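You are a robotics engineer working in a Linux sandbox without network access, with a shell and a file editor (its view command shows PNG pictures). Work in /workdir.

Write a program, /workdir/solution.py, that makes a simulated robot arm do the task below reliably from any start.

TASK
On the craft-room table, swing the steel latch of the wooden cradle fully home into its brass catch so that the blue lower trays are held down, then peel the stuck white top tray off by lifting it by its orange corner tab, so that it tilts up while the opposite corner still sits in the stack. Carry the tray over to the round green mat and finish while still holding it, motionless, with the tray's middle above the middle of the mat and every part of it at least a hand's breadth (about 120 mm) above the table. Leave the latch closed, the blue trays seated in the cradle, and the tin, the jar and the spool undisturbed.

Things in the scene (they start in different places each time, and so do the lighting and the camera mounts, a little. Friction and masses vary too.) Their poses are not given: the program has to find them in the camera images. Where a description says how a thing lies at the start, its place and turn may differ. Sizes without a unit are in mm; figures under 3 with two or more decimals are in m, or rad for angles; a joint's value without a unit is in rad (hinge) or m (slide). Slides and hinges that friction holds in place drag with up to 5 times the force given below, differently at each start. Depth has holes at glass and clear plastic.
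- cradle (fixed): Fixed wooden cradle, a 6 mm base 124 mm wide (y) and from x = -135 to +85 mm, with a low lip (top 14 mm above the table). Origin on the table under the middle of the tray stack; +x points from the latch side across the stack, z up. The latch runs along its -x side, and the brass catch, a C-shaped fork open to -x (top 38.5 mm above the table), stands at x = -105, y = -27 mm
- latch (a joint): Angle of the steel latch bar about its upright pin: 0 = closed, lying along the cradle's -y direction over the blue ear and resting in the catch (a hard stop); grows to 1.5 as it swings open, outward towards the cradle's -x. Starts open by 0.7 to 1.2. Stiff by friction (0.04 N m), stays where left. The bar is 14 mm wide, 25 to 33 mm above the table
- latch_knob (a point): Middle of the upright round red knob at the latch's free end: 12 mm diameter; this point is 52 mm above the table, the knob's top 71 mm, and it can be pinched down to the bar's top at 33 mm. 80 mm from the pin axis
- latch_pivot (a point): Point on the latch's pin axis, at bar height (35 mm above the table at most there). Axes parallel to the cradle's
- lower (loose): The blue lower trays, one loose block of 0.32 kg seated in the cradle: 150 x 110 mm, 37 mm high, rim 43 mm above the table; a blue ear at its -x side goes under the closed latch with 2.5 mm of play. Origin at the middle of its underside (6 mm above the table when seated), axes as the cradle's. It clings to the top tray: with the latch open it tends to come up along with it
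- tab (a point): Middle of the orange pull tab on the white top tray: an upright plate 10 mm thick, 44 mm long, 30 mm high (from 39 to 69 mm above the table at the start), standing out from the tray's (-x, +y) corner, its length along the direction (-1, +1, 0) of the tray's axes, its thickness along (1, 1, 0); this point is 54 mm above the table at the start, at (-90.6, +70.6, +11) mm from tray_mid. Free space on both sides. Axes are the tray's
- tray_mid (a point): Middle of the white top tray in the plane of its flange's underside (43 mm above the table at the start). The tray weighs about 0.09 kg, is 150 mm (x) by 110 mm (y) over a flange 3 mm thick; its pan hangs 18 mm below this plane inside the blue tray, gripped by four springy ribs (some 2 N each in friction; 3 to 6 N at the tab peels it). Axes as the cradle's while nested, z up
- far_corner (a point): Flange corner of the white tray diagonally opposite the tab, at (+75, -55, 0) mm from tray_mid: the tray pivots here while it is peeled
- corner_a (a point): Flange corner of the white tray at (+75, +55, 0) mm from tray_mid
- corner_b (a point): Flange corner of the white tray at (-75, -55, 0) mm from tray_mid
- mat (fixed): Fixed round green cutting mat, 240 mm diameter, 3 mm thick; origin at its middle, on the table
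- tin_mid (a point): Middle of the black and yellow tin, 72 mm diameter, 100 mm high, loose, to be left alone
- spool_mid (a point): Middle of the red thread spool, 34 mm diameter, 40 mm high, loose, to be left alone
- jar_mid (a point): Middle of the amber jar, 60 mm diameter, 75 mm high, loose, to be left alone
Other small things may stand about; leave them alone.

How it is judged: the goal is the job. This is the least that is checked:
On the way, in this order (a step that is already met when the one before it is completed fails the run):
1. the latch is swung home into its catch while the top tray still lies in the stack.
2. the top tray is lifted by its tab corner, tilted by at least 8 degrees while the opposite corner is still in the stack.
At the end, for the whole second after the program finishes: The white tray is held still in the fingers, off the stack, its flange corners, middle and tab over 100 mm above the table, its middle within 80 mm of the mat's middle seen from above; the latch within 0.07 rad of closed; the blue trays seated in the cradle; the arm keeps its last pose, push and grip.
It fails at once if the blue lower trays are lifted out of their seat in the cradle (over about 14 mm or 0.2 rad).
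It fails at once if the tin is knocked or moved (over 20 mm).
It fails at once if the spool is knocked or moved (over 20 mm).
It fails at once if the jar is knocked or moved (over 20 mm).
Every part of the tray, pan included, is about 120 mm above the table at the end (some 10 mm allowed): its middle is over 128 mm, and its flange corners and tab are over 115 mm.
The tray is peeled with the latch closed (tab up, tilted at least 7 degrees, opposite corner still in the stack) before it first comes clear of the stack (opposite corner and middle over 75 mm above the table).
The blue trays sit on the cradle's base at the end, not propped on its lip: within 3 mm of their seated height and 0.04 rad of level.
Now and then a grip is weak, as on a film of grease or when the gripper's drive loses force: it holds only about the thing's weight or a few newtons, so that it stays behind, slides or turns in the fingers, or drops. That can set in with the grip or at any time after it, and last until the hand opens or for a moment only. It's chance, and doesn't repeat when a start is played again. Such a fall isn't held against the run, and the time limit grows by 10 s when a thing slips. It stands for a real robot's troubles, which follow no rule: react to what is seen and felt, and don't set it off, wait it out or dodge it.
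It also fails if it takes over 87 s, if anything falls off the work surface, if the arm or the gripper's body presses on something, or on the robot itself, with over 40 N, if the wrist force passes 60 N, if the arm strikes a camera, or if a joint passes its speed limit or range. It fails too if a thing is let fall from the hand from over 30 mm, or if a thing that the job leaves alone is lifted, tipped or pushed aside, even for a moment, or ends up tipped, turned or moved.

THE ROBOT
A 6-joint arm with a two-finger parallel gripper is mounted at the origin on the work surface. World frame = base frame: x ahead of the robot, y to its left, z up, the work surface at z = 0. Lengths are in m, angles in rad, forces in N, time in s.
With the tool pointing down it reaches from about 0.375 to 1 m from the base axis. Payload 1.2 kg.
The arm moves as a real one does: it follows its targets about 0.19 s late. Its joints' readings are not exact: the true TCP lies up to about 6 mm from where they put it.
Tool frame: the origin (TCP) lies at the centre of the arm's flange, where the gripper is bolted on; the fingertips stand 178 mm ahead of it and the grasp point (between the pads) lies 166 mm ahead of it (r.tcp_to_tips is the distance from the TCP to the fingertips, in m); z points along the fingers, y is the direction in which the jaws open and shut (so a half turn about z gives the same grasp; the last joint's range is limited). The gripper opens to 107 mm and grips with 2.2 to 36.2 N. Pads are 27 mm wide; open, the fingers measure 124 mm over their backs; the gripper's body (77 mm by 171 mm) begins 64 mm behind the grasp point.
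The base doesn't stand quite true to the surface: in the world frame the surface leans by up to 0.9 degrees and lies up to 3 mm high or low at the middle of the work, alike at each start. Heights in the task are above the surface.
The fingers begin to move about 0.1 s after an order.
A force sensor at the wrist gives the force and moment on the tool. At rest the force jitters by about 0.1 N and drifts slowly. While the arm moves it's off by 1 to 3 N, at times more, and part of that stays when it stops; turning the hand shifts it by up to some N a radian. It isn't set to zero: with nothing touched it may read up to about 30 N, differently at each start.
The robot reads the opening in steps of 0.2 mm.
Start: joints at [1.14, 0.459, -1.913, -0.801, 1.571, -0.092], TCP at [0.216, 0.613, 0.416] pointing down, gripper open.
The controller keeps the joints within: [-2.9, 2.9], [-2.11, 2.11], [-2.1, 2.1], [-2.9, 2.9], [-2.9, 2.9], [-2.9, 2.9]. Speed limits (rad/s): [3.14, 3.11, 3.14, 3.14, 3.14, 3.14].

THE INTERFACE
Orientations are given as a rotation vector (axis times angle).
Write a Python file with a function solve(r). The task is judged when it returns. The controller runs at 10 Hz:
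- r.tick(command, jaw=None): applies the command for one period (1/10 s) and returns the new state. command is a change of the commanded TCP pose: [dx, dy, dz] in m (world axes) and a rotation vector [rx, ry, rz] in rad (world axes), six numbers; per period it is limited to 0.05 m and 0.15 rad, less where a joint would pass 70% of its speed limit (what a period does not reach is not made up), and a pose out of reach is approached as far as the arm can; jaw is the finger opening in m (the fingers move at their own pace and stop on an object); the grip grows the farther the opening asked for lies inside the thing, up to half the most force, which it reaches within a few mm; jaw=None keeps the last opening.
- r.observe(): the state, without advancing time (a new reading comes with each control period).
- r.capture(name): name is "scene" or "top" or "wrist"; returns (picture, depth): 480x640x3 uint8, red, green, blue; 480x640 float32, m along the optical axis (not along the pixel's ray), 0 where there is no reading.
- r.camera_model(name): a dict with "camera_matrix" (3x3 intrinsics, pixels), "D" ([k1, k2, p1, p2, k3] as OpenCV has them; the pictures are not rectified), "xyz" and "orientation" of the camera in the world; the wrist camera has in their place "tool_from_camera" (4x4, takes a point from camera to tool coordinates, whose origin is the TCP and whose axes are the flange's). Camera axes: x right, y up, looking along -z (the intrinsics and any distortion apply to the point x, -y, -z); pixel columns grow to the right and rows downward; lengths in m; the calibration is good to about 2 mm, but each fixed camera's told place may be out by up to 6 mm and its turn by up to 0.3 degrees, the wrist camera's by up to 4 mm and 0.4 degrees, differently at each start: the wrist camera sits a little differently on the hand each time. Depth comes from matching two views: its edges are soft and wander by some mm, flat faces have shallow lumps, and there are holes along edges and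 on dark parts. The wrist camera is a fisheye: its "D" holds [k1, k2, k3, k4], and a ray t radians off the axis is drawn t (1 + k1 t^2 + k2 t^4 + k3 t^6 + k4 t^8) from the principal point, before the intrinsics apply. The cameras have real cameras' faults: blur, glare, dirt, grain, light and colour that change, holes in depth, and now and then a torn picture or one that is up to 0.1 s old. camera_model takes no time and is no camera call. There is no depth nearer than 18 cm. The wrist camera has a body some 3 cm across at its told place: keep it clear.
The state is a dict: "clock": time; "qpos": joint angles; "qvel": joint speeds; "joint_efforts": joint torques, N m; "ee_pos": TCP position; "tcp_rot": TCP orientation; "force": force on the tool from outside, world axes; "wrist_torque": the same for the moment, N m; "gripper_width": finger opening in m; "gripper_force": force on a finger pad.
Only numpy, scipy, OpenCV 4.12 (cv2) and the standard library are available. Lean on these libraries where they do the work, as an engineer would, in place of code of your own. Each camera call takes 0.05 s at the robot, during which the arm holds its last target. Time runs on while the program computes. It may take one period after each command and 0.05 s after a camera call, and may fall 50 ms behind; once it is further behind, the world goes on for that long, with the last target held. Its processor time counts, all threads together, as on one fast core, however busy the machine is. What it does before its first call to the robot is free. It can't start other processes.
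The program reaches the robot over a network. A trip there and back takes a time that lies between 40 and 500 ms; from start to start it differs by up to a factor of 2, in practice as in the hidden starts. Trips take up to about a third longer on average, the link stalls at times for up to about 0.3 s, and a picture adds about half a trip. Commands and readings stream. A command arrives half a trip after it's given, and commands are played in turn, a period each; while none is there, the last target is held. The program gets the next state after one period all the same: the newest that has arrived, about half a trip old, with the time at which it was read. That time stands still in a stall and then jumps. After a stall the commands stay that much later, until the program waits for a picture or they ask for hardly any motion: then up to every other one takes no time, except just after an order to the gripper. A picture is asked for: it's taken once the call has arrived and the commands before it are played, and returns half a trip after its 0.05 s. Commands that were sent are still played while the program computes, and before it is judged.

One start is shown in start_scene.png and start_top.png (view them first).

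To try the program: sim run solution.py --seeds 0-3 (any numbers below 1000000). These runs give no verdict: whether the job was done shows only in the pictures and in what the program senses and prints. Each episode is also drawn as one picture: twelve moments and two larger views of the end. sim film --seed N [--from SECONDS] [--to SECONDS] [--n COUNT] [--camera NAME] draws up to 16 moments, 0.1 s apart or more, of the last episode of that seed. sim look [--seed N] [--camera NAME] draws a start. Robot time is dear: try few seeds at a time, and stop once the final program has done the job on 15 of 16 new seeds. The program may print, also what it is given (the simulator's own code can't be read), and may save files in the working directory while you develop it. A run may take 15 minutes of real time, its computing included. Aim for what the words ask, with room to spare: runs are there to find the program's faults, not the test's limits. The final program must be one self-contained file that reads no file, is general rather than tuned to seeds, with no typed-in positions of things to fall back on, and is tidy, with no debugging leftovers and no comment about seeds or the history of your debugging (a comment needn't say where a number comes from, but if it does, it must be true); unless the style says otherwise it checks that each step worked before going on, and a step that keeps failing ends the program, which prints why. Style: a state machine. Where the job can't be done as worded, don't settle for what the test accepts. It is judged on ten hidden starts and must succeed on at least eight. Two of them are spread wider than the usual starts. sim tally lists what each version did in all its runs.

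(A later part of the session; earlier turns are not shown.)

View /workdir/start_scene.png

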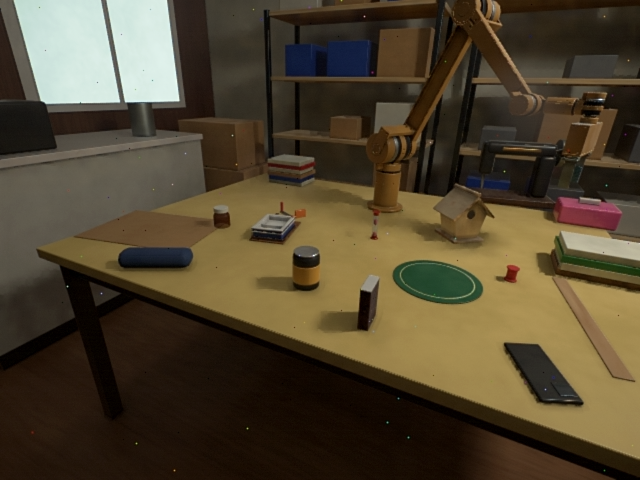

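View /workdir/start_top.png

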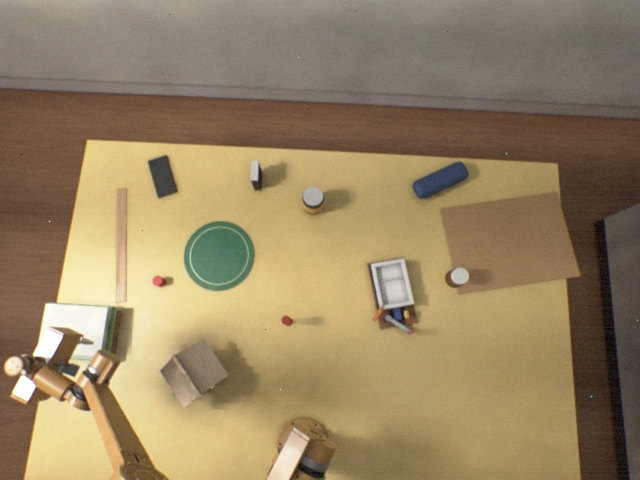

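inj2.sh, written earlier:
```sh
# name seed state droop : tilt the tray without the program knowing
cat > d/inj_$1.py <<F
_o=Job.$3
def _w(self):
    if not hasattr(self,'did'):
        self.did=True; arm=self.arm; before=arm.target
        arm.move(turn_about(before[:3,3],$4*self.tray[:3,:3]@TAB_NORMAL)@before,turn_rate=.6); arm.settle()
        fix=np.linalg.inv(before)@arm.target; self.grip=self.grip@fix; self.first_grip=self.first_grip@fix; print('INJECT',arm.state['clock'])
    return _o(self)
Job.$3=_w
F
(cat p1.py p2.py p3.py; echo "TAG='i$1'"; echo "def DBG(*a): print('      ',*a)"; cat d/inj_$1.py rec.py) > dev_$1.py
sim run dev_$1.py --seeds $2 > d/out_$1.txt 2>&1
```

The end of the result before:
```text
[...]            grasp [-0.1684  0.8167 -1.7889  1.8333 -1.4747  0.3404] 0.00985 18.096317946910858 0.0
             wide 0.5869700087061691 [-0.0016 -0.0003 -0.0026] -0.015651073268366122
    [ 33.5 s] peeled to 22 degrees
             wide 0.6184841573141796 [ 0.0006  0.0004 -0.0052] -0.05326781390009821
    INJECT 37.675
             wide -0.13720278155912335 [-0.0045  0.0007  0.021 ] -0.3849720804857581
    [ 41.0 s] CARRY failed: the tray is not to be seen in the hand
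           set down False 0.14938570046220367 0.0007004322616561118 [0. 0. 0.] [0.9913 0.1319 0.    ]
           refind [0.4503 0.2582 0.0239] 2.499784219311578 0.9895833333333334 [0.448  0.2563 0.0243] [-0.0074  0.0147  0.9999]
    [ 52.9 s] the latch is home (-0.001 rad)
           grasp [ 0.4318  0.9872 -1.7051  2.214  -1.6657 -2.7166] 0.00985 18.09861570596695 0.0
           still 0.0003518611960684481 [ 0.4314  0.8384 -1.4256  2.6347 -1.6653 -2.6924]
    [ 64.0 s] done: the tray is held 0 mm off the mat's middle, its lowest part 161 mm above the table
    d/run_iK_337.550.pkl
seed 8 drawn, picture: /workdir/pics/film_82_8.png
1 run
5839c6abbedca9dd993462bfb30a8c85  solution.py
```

```bash
cd /workdir; sim run solution.py --seeds 300-315 | tee d/final.txt | grep -v "printed:\|drawn"; python3 - <<'E'
import re,cv2,numpy as np
fs=re.findall(r'picture: (\S+)',open('/workdir/d/final.txt').read())
t=[]
for f in fs:
    im=cv2.imread(f); o=cv2.resize(im[675:],(640,240),interpolation=cv2.INTER_AREA); o=np.hstack([cv2.resize(im[675:,:600],(400,300),interpolation=cv2.INTER_AREA),im[780:1080,700:1100],cv2.resize(im[450:675,900:],(400,300))]); cv2.putText(o,f[-7:-4],(5,25),0,.9,(0,0,255),2); t.append(o[:,:1200])
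for k in (0,1): cv2.imwrite('/workdir/d/fin%d.png'%k,np.hstack([np.vstack(t[8*k:8*k+4]),np.vstack(t[8*k+4:8*k+8])]))
E
```

View /workdir/d/fin0.png

View /workdir/d/fin1.png

```text
seed 300: ran (42.22 s, 0.99 s of it while the program computed)
  peaks (forces smoothed over 0.04 s; joint_speed as a share of its limit): {'wrist_N': 8.88, 'joint_speed': 0.4}
    [ 13.0 s] stack at [0.519 0.197 0.045], latch open by 1.15 rad
    [ 25.3 s] the latch is home (-0.006 rad)
    [ 34.1 s] peeled to 22 degrees
    [ 40.9 s] done: the tray is held 0 mm off the mat's middle, its lowest part 162 mm above the table
seed 301: ran (40.61 s, 1.22 s of it while the program computed)
  peaks (forces smoothed over 0.04 s; joint_speed as a share of its limit): {'wrist_N': 8.67, 'joint_speed': 0.43}
    [ 12.2 s] stack at [0.558 0.296 0.044], latch open by 1.07 rad
    [ 24.3 s] the latch is home (0.002 rad)
    [ 33.1 s] peeled to 22 degrees
    [ 39.3 s] done: the tray is held 0 mm off the mat's middle, its lowest part 161 mm above the table
seed 302: ran (40.9 s, 1.18 s of it while the program computed)
  peaks (forces smoothed over 0.04 s; joint_speed as a share of its limit): {'wrist_N': 8.5, 'joint_speed': 0.41}
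    [ 12.5 s] stack at [0.547 0.238 0.044], latch open by 1.17 rad
    [ 24.7 s] the latch is home (0.006 rad)
    [ 33.5 s] peeled to 22 degrees
    [ 39.5 s] done: the tray is held 0 mm off the mat's middle, its lowest part 160 mm above the table
seed 303: ran (39.98 s, 0.78 s of it while the program computed)
  peaks (forces smoothed over 0.04 s; joint_speed as a share of its limit): {'wrist_N': 7.51, 'joint_speed': 0.41}
    [ 12.4 s] stack at [0.642 0.039 0.042], latch open by 1.00 rad
    [ 23.9 s] the latch is home (0.010 rad)
    [ 32.7 s] peeled to 22 degrees
    [ 38.6 s] done: the tray is held 0 mm off the mat's middle, its lowest part 162 mm above the table
seed 304: ran (45.19 s, 2.01 s of it while the program computed)
  peaks (forces smoothed over 0.04 s; joint_speed as a share of its limit): {'wrist_N': 8.86, 'joint_speed': 0.44}
    [ 12.1 s] stack at [ 0.499 -0.232  0.04 ], latch open by 0.81 rad
    [ 23.2 s] the latch is home (-0.003 rad)
    [ 34.3 s] peeled to 22 degrees
    [ 43.6 s] done: the tray is held 0 mm off the mat's middle, its lowest part 161 mm above the table
seed 305: ran (39.97 s, 0.92 s of it while the program computed)
  peaks (forces smoothed over 0.04 s; joint_speed as a share of its limit): {'wrist_N': 9.31, 'joint_speed': 0.42}
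    [ 12.2 s] stack at [0.617 0.092 0.04 ], latch open by 1.18 rad
    [ 24.4 s] the latch is home (-0.000 rad)
    [ 33.2 s] peeled to 22 degrees
    [ 38.6 s] done: the tray is held 0 mm off the mat's middle, its lowest part 160 mm above the table
seed 306: ran (40.8 s, 0.94 s of it while the program computed)
  peaks (forces smoothed over 0.04 s; joint_speed as a share of its limit): {'wrist_N': 9.26, 'joint_speed': 0.42}
    [ 12.6 s] stack at [0.525 0.266 0.044], latch open by 0.88 rad
    [ 23.9 s] the latch is home (-0.001 rad)
    [ 32.8 s] peeled to 22 degrees
    [ 39.5 s] done: the tray is held 0 mm off the mat's middle, its lowest part 160 mm above the table
seed 307: ran (45.05 s, 2.0 s of it while the program computed)
  peaks (forces smoothed over 0.04 s; joint_speed as a share of its limit): {'wrist_N': 9.45, 'joint_speed': 0.45}
    [ 12.1 s] stack at [ 0.557 -0.153  0.04 ], latch open by 1.02 rad
    [ 23.7 s] the latch is home (-0.000 rad)
    [ 34.7 s] peeled to 22 degrees
    [ 43.5 s] done: the tray is held 0 mm off the mat's middle, its lowest part 161 mm above the table
seed 308: ran (39.59 s, 0.88 s of it while the program computed)
  peaks (forces smoothed over 0.04 s; joint_speed as a share of its limit): {'wrist_N': 8.73, 'joint_speed': 0.41}
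    [ 12.3 s] stack at [0.556 0.189 0.044], latch open by 1.05 rad
    [ 23.8 s] the latch is home (-0.000 rad)
    [ 32.5 s] peeled to 22 degrees
    [ 38.3 s] done: the tray is held 0 mm off the mat's middle, its lowest part 160 mm above the table
seed 309: ran (39.06 s, 0.84 s of it while the program computed)
  peaks (forces smoothed over 0.04 s; joint_speed as a share of its limit): {'wrist_N': 9.44, 'joint_speed': 0.43}
    [ 11.9 s] stack at [ 0.611 -0.114  0.04 ], latch open by 1.06 rad
    [ 23.5 s] the latch is home (-0.003 rad)
    [ 32.3 s] peeled to 22 degrees
    [ 37.7 s] done: the tray is held 0 mm off the mat's middle, its lowest part 162 mm above the table
seed 310: ran (40.38 s, 0.98 s of it while the program computed)
  peaks (forces smoothed over 0.04 s; joint_speed as a share of its limit): {'wrist_N': 8.86, 'joint_speed': 0.43}
    [ 12.2 s] stack at [ 0.609 -0.02   0.041], latch open by 1.04 rad
    [ 24.2 s] the latch is home (-0.006 rad)
    [ 33.1 s] peeled to 21 degrees
    [ 39.0 s] done: the tray is held 0 mm off the mat's middle, its lowest part 162 mm above the table
seed 311: ran (59.58 s, 2.48 s of it while the program computed)
  peaks (forces smoothed over 0.04 s; joint_speed as a share of its limit): {'wrist_N': 9.08, 'joint_speed': 0.44}
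    [ 11.9 s] stack at [ 0.562 -0.199  0.038], latch open by 1.14 rad
    [ 23.8 s] the latch is home (0.001 rad)
    [ 32.6 s] PEEL failed: the tab slipped out of the fingers
    [ 49.1 s] peeled to 22 degrees
    [ 58.0 s] done: the tray is held 0 mm off the mat's middle, its lowest part 161 mm above the table
seed 312: ran (39.51 s, 0.89 s of it while the program computed)
  peaks (forces smoothed over 0.04 s; joint_speed as a share of its limit): {'wrist_N': 8.57, 'joint_speed': 0.42}
    [ 12.3 s] stack at [ 0.509 -0.278  0.042], latch open by 0.73 rad
    [ 23.3 s] the latch is home (-0.000 rad)
    [ 32.2 s] peeled to 22 degrees
    [ 38.2 s] done: the tray is held 1 mm off the mat's middle, its lowest part 159 mm above the table
seed 313: ran (41.04 s, 0.9 s of it while the program computed)
  peaks (forces smoothed over 0.04 s; joint_speed as a share of its limit): {'wrist_N': 7.73, 'joint_speed': 0.43}
    [ 12.3 s] stack at [ 0.594 -0.195  0.042], latch open by 1.17 rad
    [ 24.2 s] the latch is home (-0.004 rad)
    [ 33.1 s] peeled to 22 degrees
    [ 39.7 s] done: the tray is held 0 mm off the mat's middle, its lowest part 162 mm above the table
seed 314: ran (40.27 s, 1.14 s of it while the program computed)
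  peaks (forces smoothed over 0.04 s; joint_speed as a share of its limit): {'wrist_N': 8.58, 'joint_speed': 0.41}
    [ 12.3 s] stack at [0.553 0.234 0.047], latch open by 0.85 rad
    [ 23.7 s] the latch is home (0.002 rad)
    [ 32.4 s] peeled to 22 degrees
    [ 38.9 s] done: the tray is held 0 mm off the mat's middle, its lowest part 161 mm above the table
seed 315: ran (38.77 s, 0.77 s of it while the program computed)
  peaks (forces smoothed over 0.04 s; joint_speed as a share of its limit): {'wrist_N': 8.48, 'joint_speed': 0.43}
    [ 11.8 s] stack at [ 0.631 -0.056  0.041], latch open by 0.90 rad
    [ 23.2 s] the latch is home (0.001 rad)
    [ 32.1 s] peeled to 22 degrees
    [ 37.4 s] done: the tray is held 0 mm off the mat's middle, its lowest part 162 mm above the table
16 run
```

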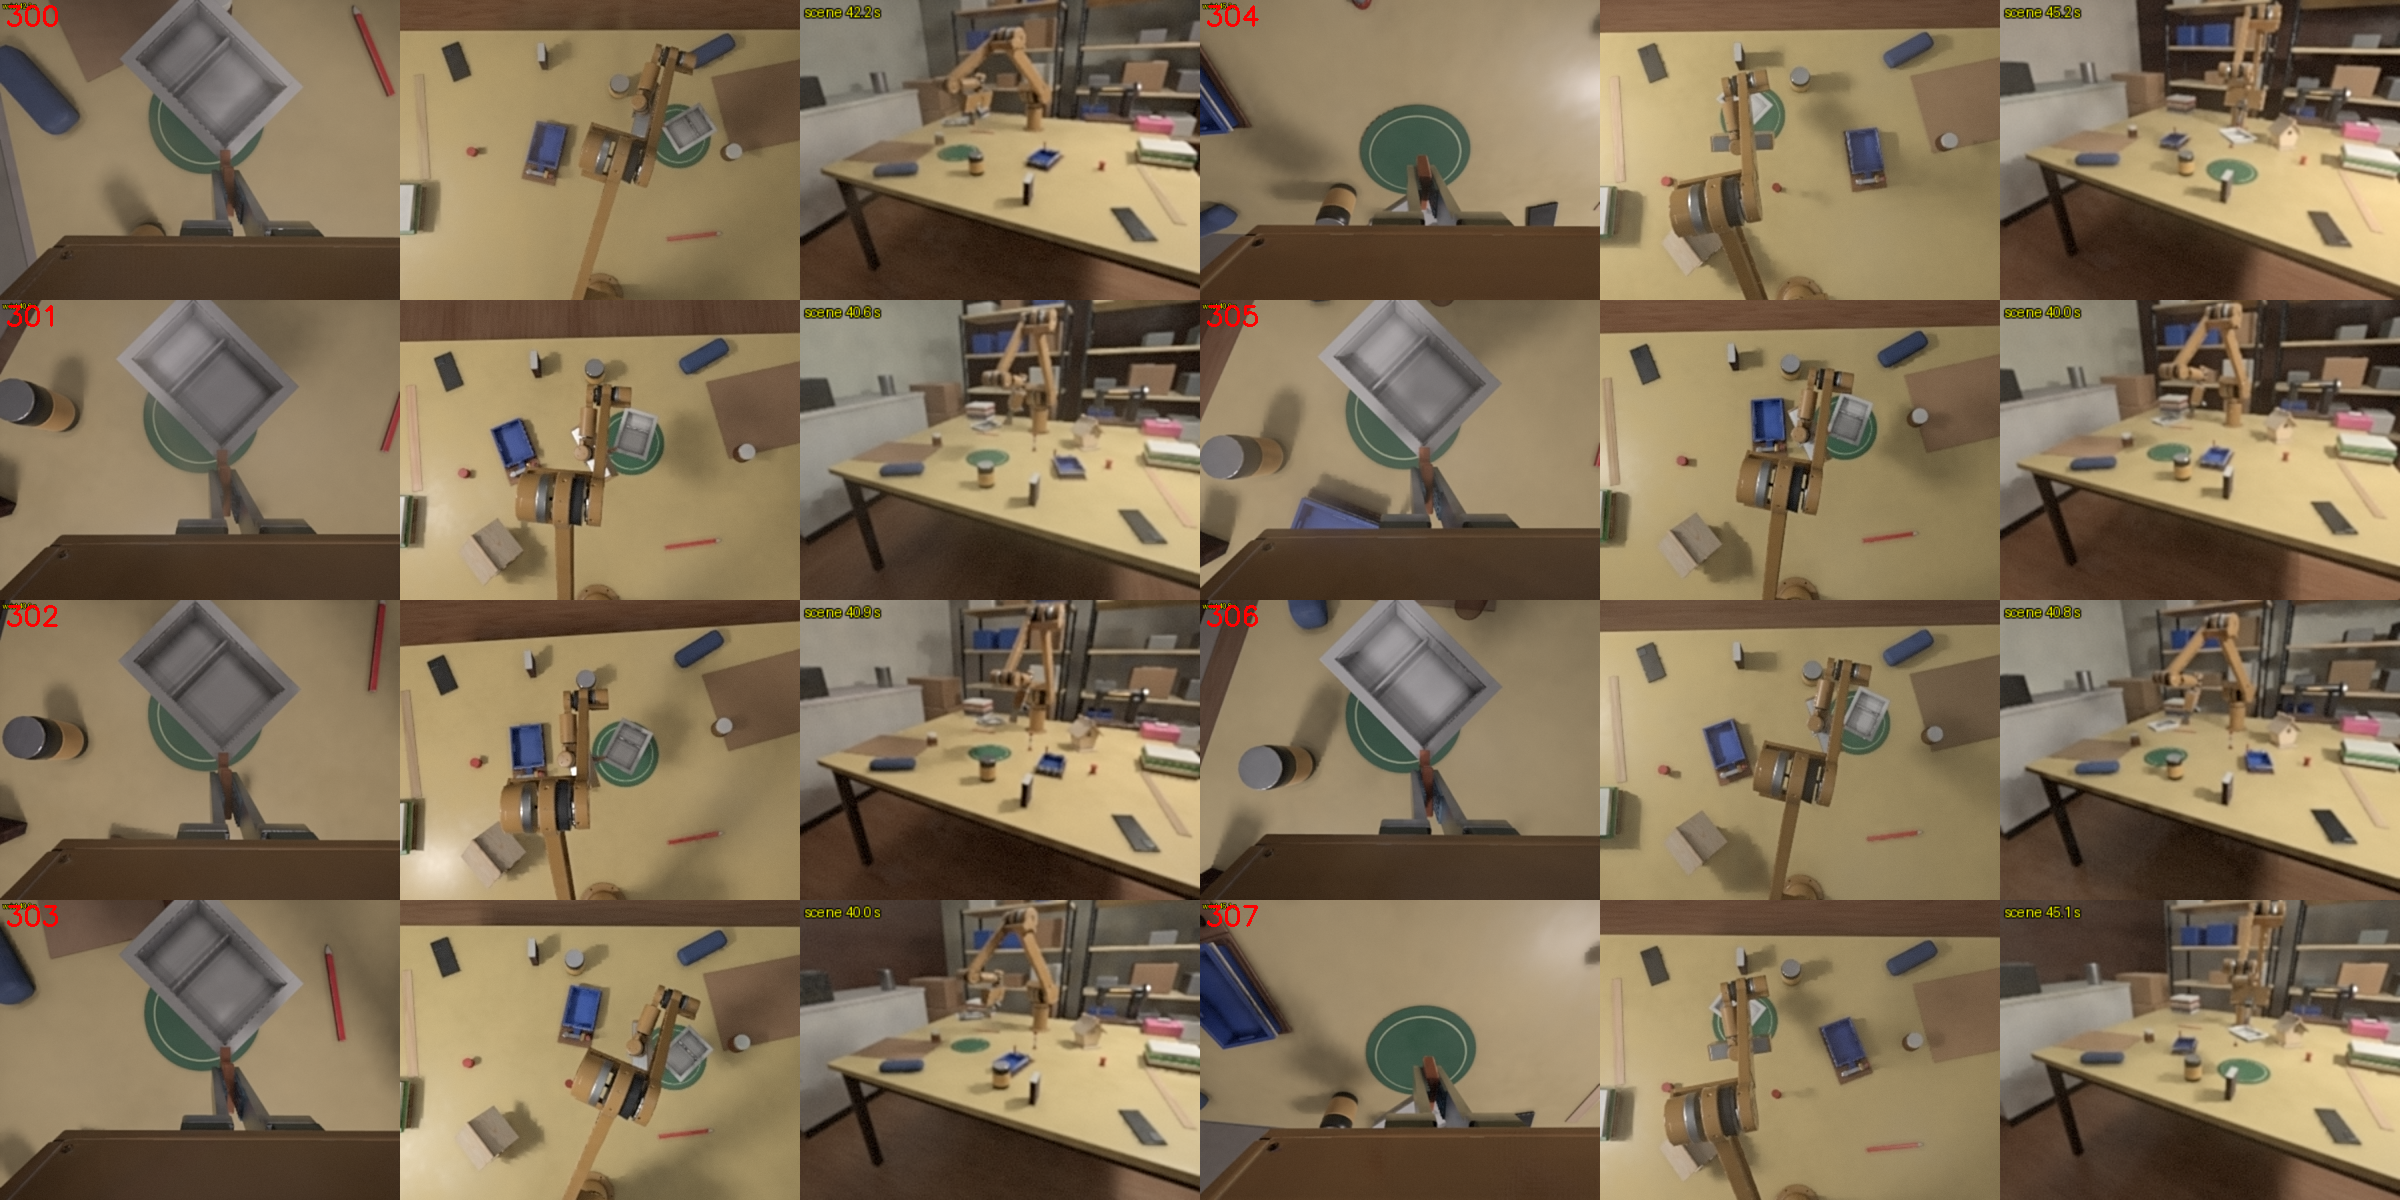

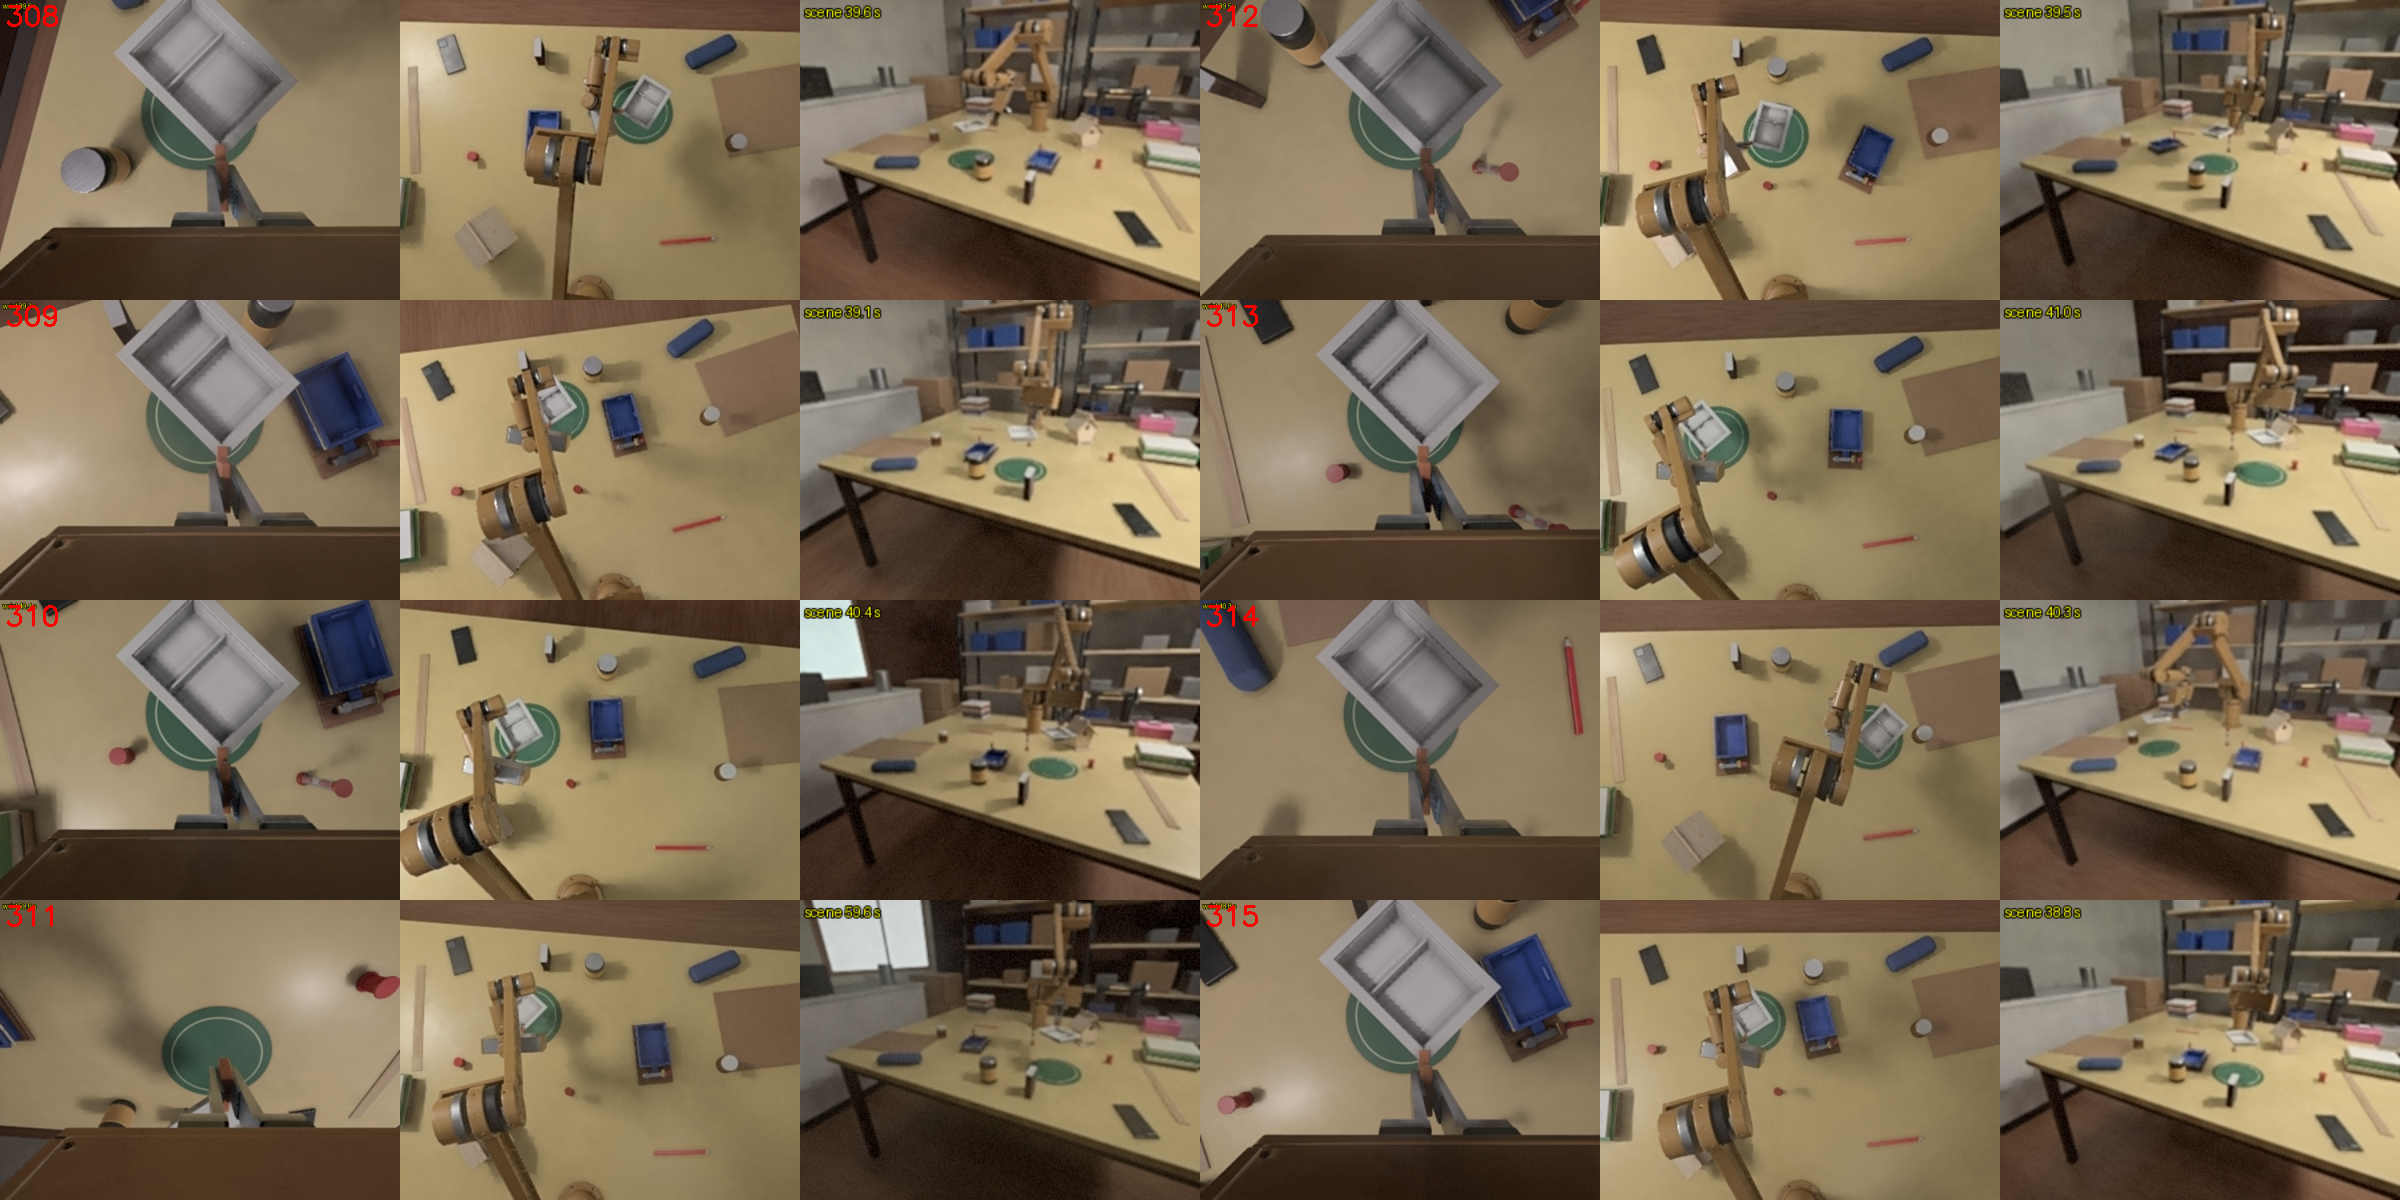

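```bash
cd /workdir; md5sum solution.py; wc -l solution.py; grep -nE "DBG|seed|pickle|open\(" solution.py; sim tally | tail -8; mkdir -p devfiles; for f in *.py *.sh; do [ $f = solution.py ] || mv $f devfiles/; done; ls
```

```text
5839c6abbedca9dd993462bfb30a8c85  solution.py
940 solution.py
version 18, dev_F.py: 1 runs, on seeds 101; peak wrist force 18 N, highest fall 22 mm, largest shift of a thing to be left alone 0 mm
version 19, dev_J.py: 1 runs, on seeds 18; peak wrist force 9 N, highest fall 3 mm, largest shift of a thing to be left alone 0 mm
version 20, solution.py: 8 runs, on seeds 200-207; peak wrist force 9 N, highest fall 0 mm, largest shift of a thing to be left alone 0 mm
version 21, dev.py: 1 runs, on seeds 202; peak wrist force 8 N, highest fall 0 mm, largest shift of a thing to be left alone 0 mm
version 22, dev.py: 1 runs, on seeds 202; peak wrist force 9 N, highest fall 0 mm, largest shift of a thing to be left alone 0 mm
version 23, dev_K.py: 1 runs, on seeds 8; peak wrist force 8 N, highest fall 22 mm, largest shift of a thing to be left alone 0 mm
version 24, dev_K.py: 1 runs, on seeds 8; peak wrist force 8 N, highest fall 20 mm, largest shift of a thing to be left alone 0 mm
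version 25, solution.py as it stands: 16 runs, on seeds 300-315; peak wrist force 9 N, highest fall 0 mm, largest shift of a thing to be left alone 0 mm
d
devfiles
pics
solution.py
start_scene.png
start_top.png
```

```bash
cd /workdir; sim tally
```

```text
versions 1-13: 64 runs
version 14, dev_F.py: 1 runs, on seeds 13; peak wrist force 9 N, highest fall 30 mm, largest shift of a thing to be left alone 0 mm
version 15, dev_H.py: 1 runs, on seeds 15; peak wrist force 9 N, highest fall 15 mm, largest shift of a thing to be left alone 0 mm
version 16, dev_I.py: 1 runs, on seeds 16; peak wrist force 8 N, highest fall 20 mm, largest shift of a thing to be left alone 0 mm
version 17, dev_I.py: 1 runs, on seeds 17; peak wrist force 9 N, highest fall 27 mm, largest shift of a thing to be left alone 0 mm
version 18, dev_F.py: 1 runs, on seeds 101; peak wrist force 18 N, highest fall 22 mm, largest shift of a thing to be left alone 0 mm
version 19, dev_J.py: 1 runs, on seeds 18; peak wrist force 9 N, highest fall 3 mm, largest shift of a thing to be left alone 0 mm
version 20, solution.py: 8 runs, on seeds 200-207; peak wrist force 9 N, highest fall 0 mm, largest shift of a thing to be left alone 0 mm
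version 21, dev.py: 1 runs, on seeds 202; peak wrist force 8 N, highest fall 0 mm, largest shift of a thing to be left alone 0 mm
version 22, dev.py: 1 runs, on seeds 202; peak wrist force 9 N, highest fall 0 mm, largest shift of a thing to be left alone 0 mm
version 23, dev_K.py: 1 runs, on seeds 8; peak wrist force 8 N, highest fall 22 mm, largest shift of a thing to be left alone 0 mm
version 24, dev_K.py: 1 runs, on seeds 8; peak wrist force 8 N, highest fall 20 mm, largest shift of a thing to be left alone 0 mm
version 25, solution.py as it stands: 16 runs, on seeds 300-315; peak wrist force 9 N, highest fall 0 mm, largest shift of a thing to be left alone 0 mm
```

```bash
cd /workdir/devfiles; ln -s ../d d; sh inj2.sh L 4 check_hold 0.45; grep -v "outline\|knob\|survey" d/out_L.txt; cd ..; sim tally | tail -2; md5sum solution.py
```

```text
seed 4: ran (63.82 s, 2.0 s of it while the program computed)
  peaks (forces smoothed over 0.04 s; joint_speed as a share of its limit): {'wrist_N': 8.62, 'joint_speed': 0.4}
  printed:
           top 2.0252992783517687 [ 0.005   0.0052 -0.0026]
           scene 1.289814531722941 [ 0.002   0.0087 -0.0029]
           offset [-0.0007  0.0007  0.    ] [ 0.6555  0.1652 -0.0035] -0.36631831677928756
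    [ 12.5 s] stack at [ 0.58  -0.071  0.038], latch open by 0.81 rad
           push -1 7.315378888675446
    [ 23.4 s] the latch is home (-0.008 rad)
           grasp [ 0.0401  0.9528 -1.5336  2.1194 -1.2996 -1.9649] 0.00985 18.095707297325134 0.0
    [ 32.3 s] peeled to 22 degrees
    INJECT 39.0417
             wide 1.0895266906194503 [-0.0013 -0.0007 -0.0014] 0.4465617669607173
    [ 40.1 s] CHECK_HOLD failed: the tray turned 0.43 rad and slid 5 mm in the fingers
           set down False 0.147156517620928 0.4321248820485866 [-0.0359 -0.0085  0.    ] [ 0.7206 -0.6934  0.    ]
           refind [0.6024 0.1766 0.0191] 2.5 0.9895833333333334 [0.5993 0.1749 0.0184] [-0.0125  0.01    0.9999]
    [ 51.3 s] the latch is home (-0.010 rad)
           grasp [ 0.4327  1.0325 -1.3891  2.1852 -1.3066 -1.9627] 0.00985 18.097779750823975 0.0
           still 0.0002573235621665948 [ 0.389   0.9071 -1.1564  2.5274 -1.2975 -1.9612]
    [ 62.4 s] done: the tray is held 0 mm off the mat's middle, its lowest part 161 mm above the table
    d/run_iL_306.713.pkl
seed 4 drawn, picture: /workdir/devfiles/pics/film_99_4.png
1 run
version 25, solution.py as it stands: 16 runs, on seeds 300-315; peak wrist force 9 N, highest fall 0 mm, largest shift of a thing to be left alone 0 mm
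version 26, dev_L.py: 1 runs, on seeds 4; peak wrist force 9 N, highest fall 1 mm, largest shift of a thing to be left alone 0 mm
5839c6abbedca9dd993462bfb30a8c85  solution.py
```

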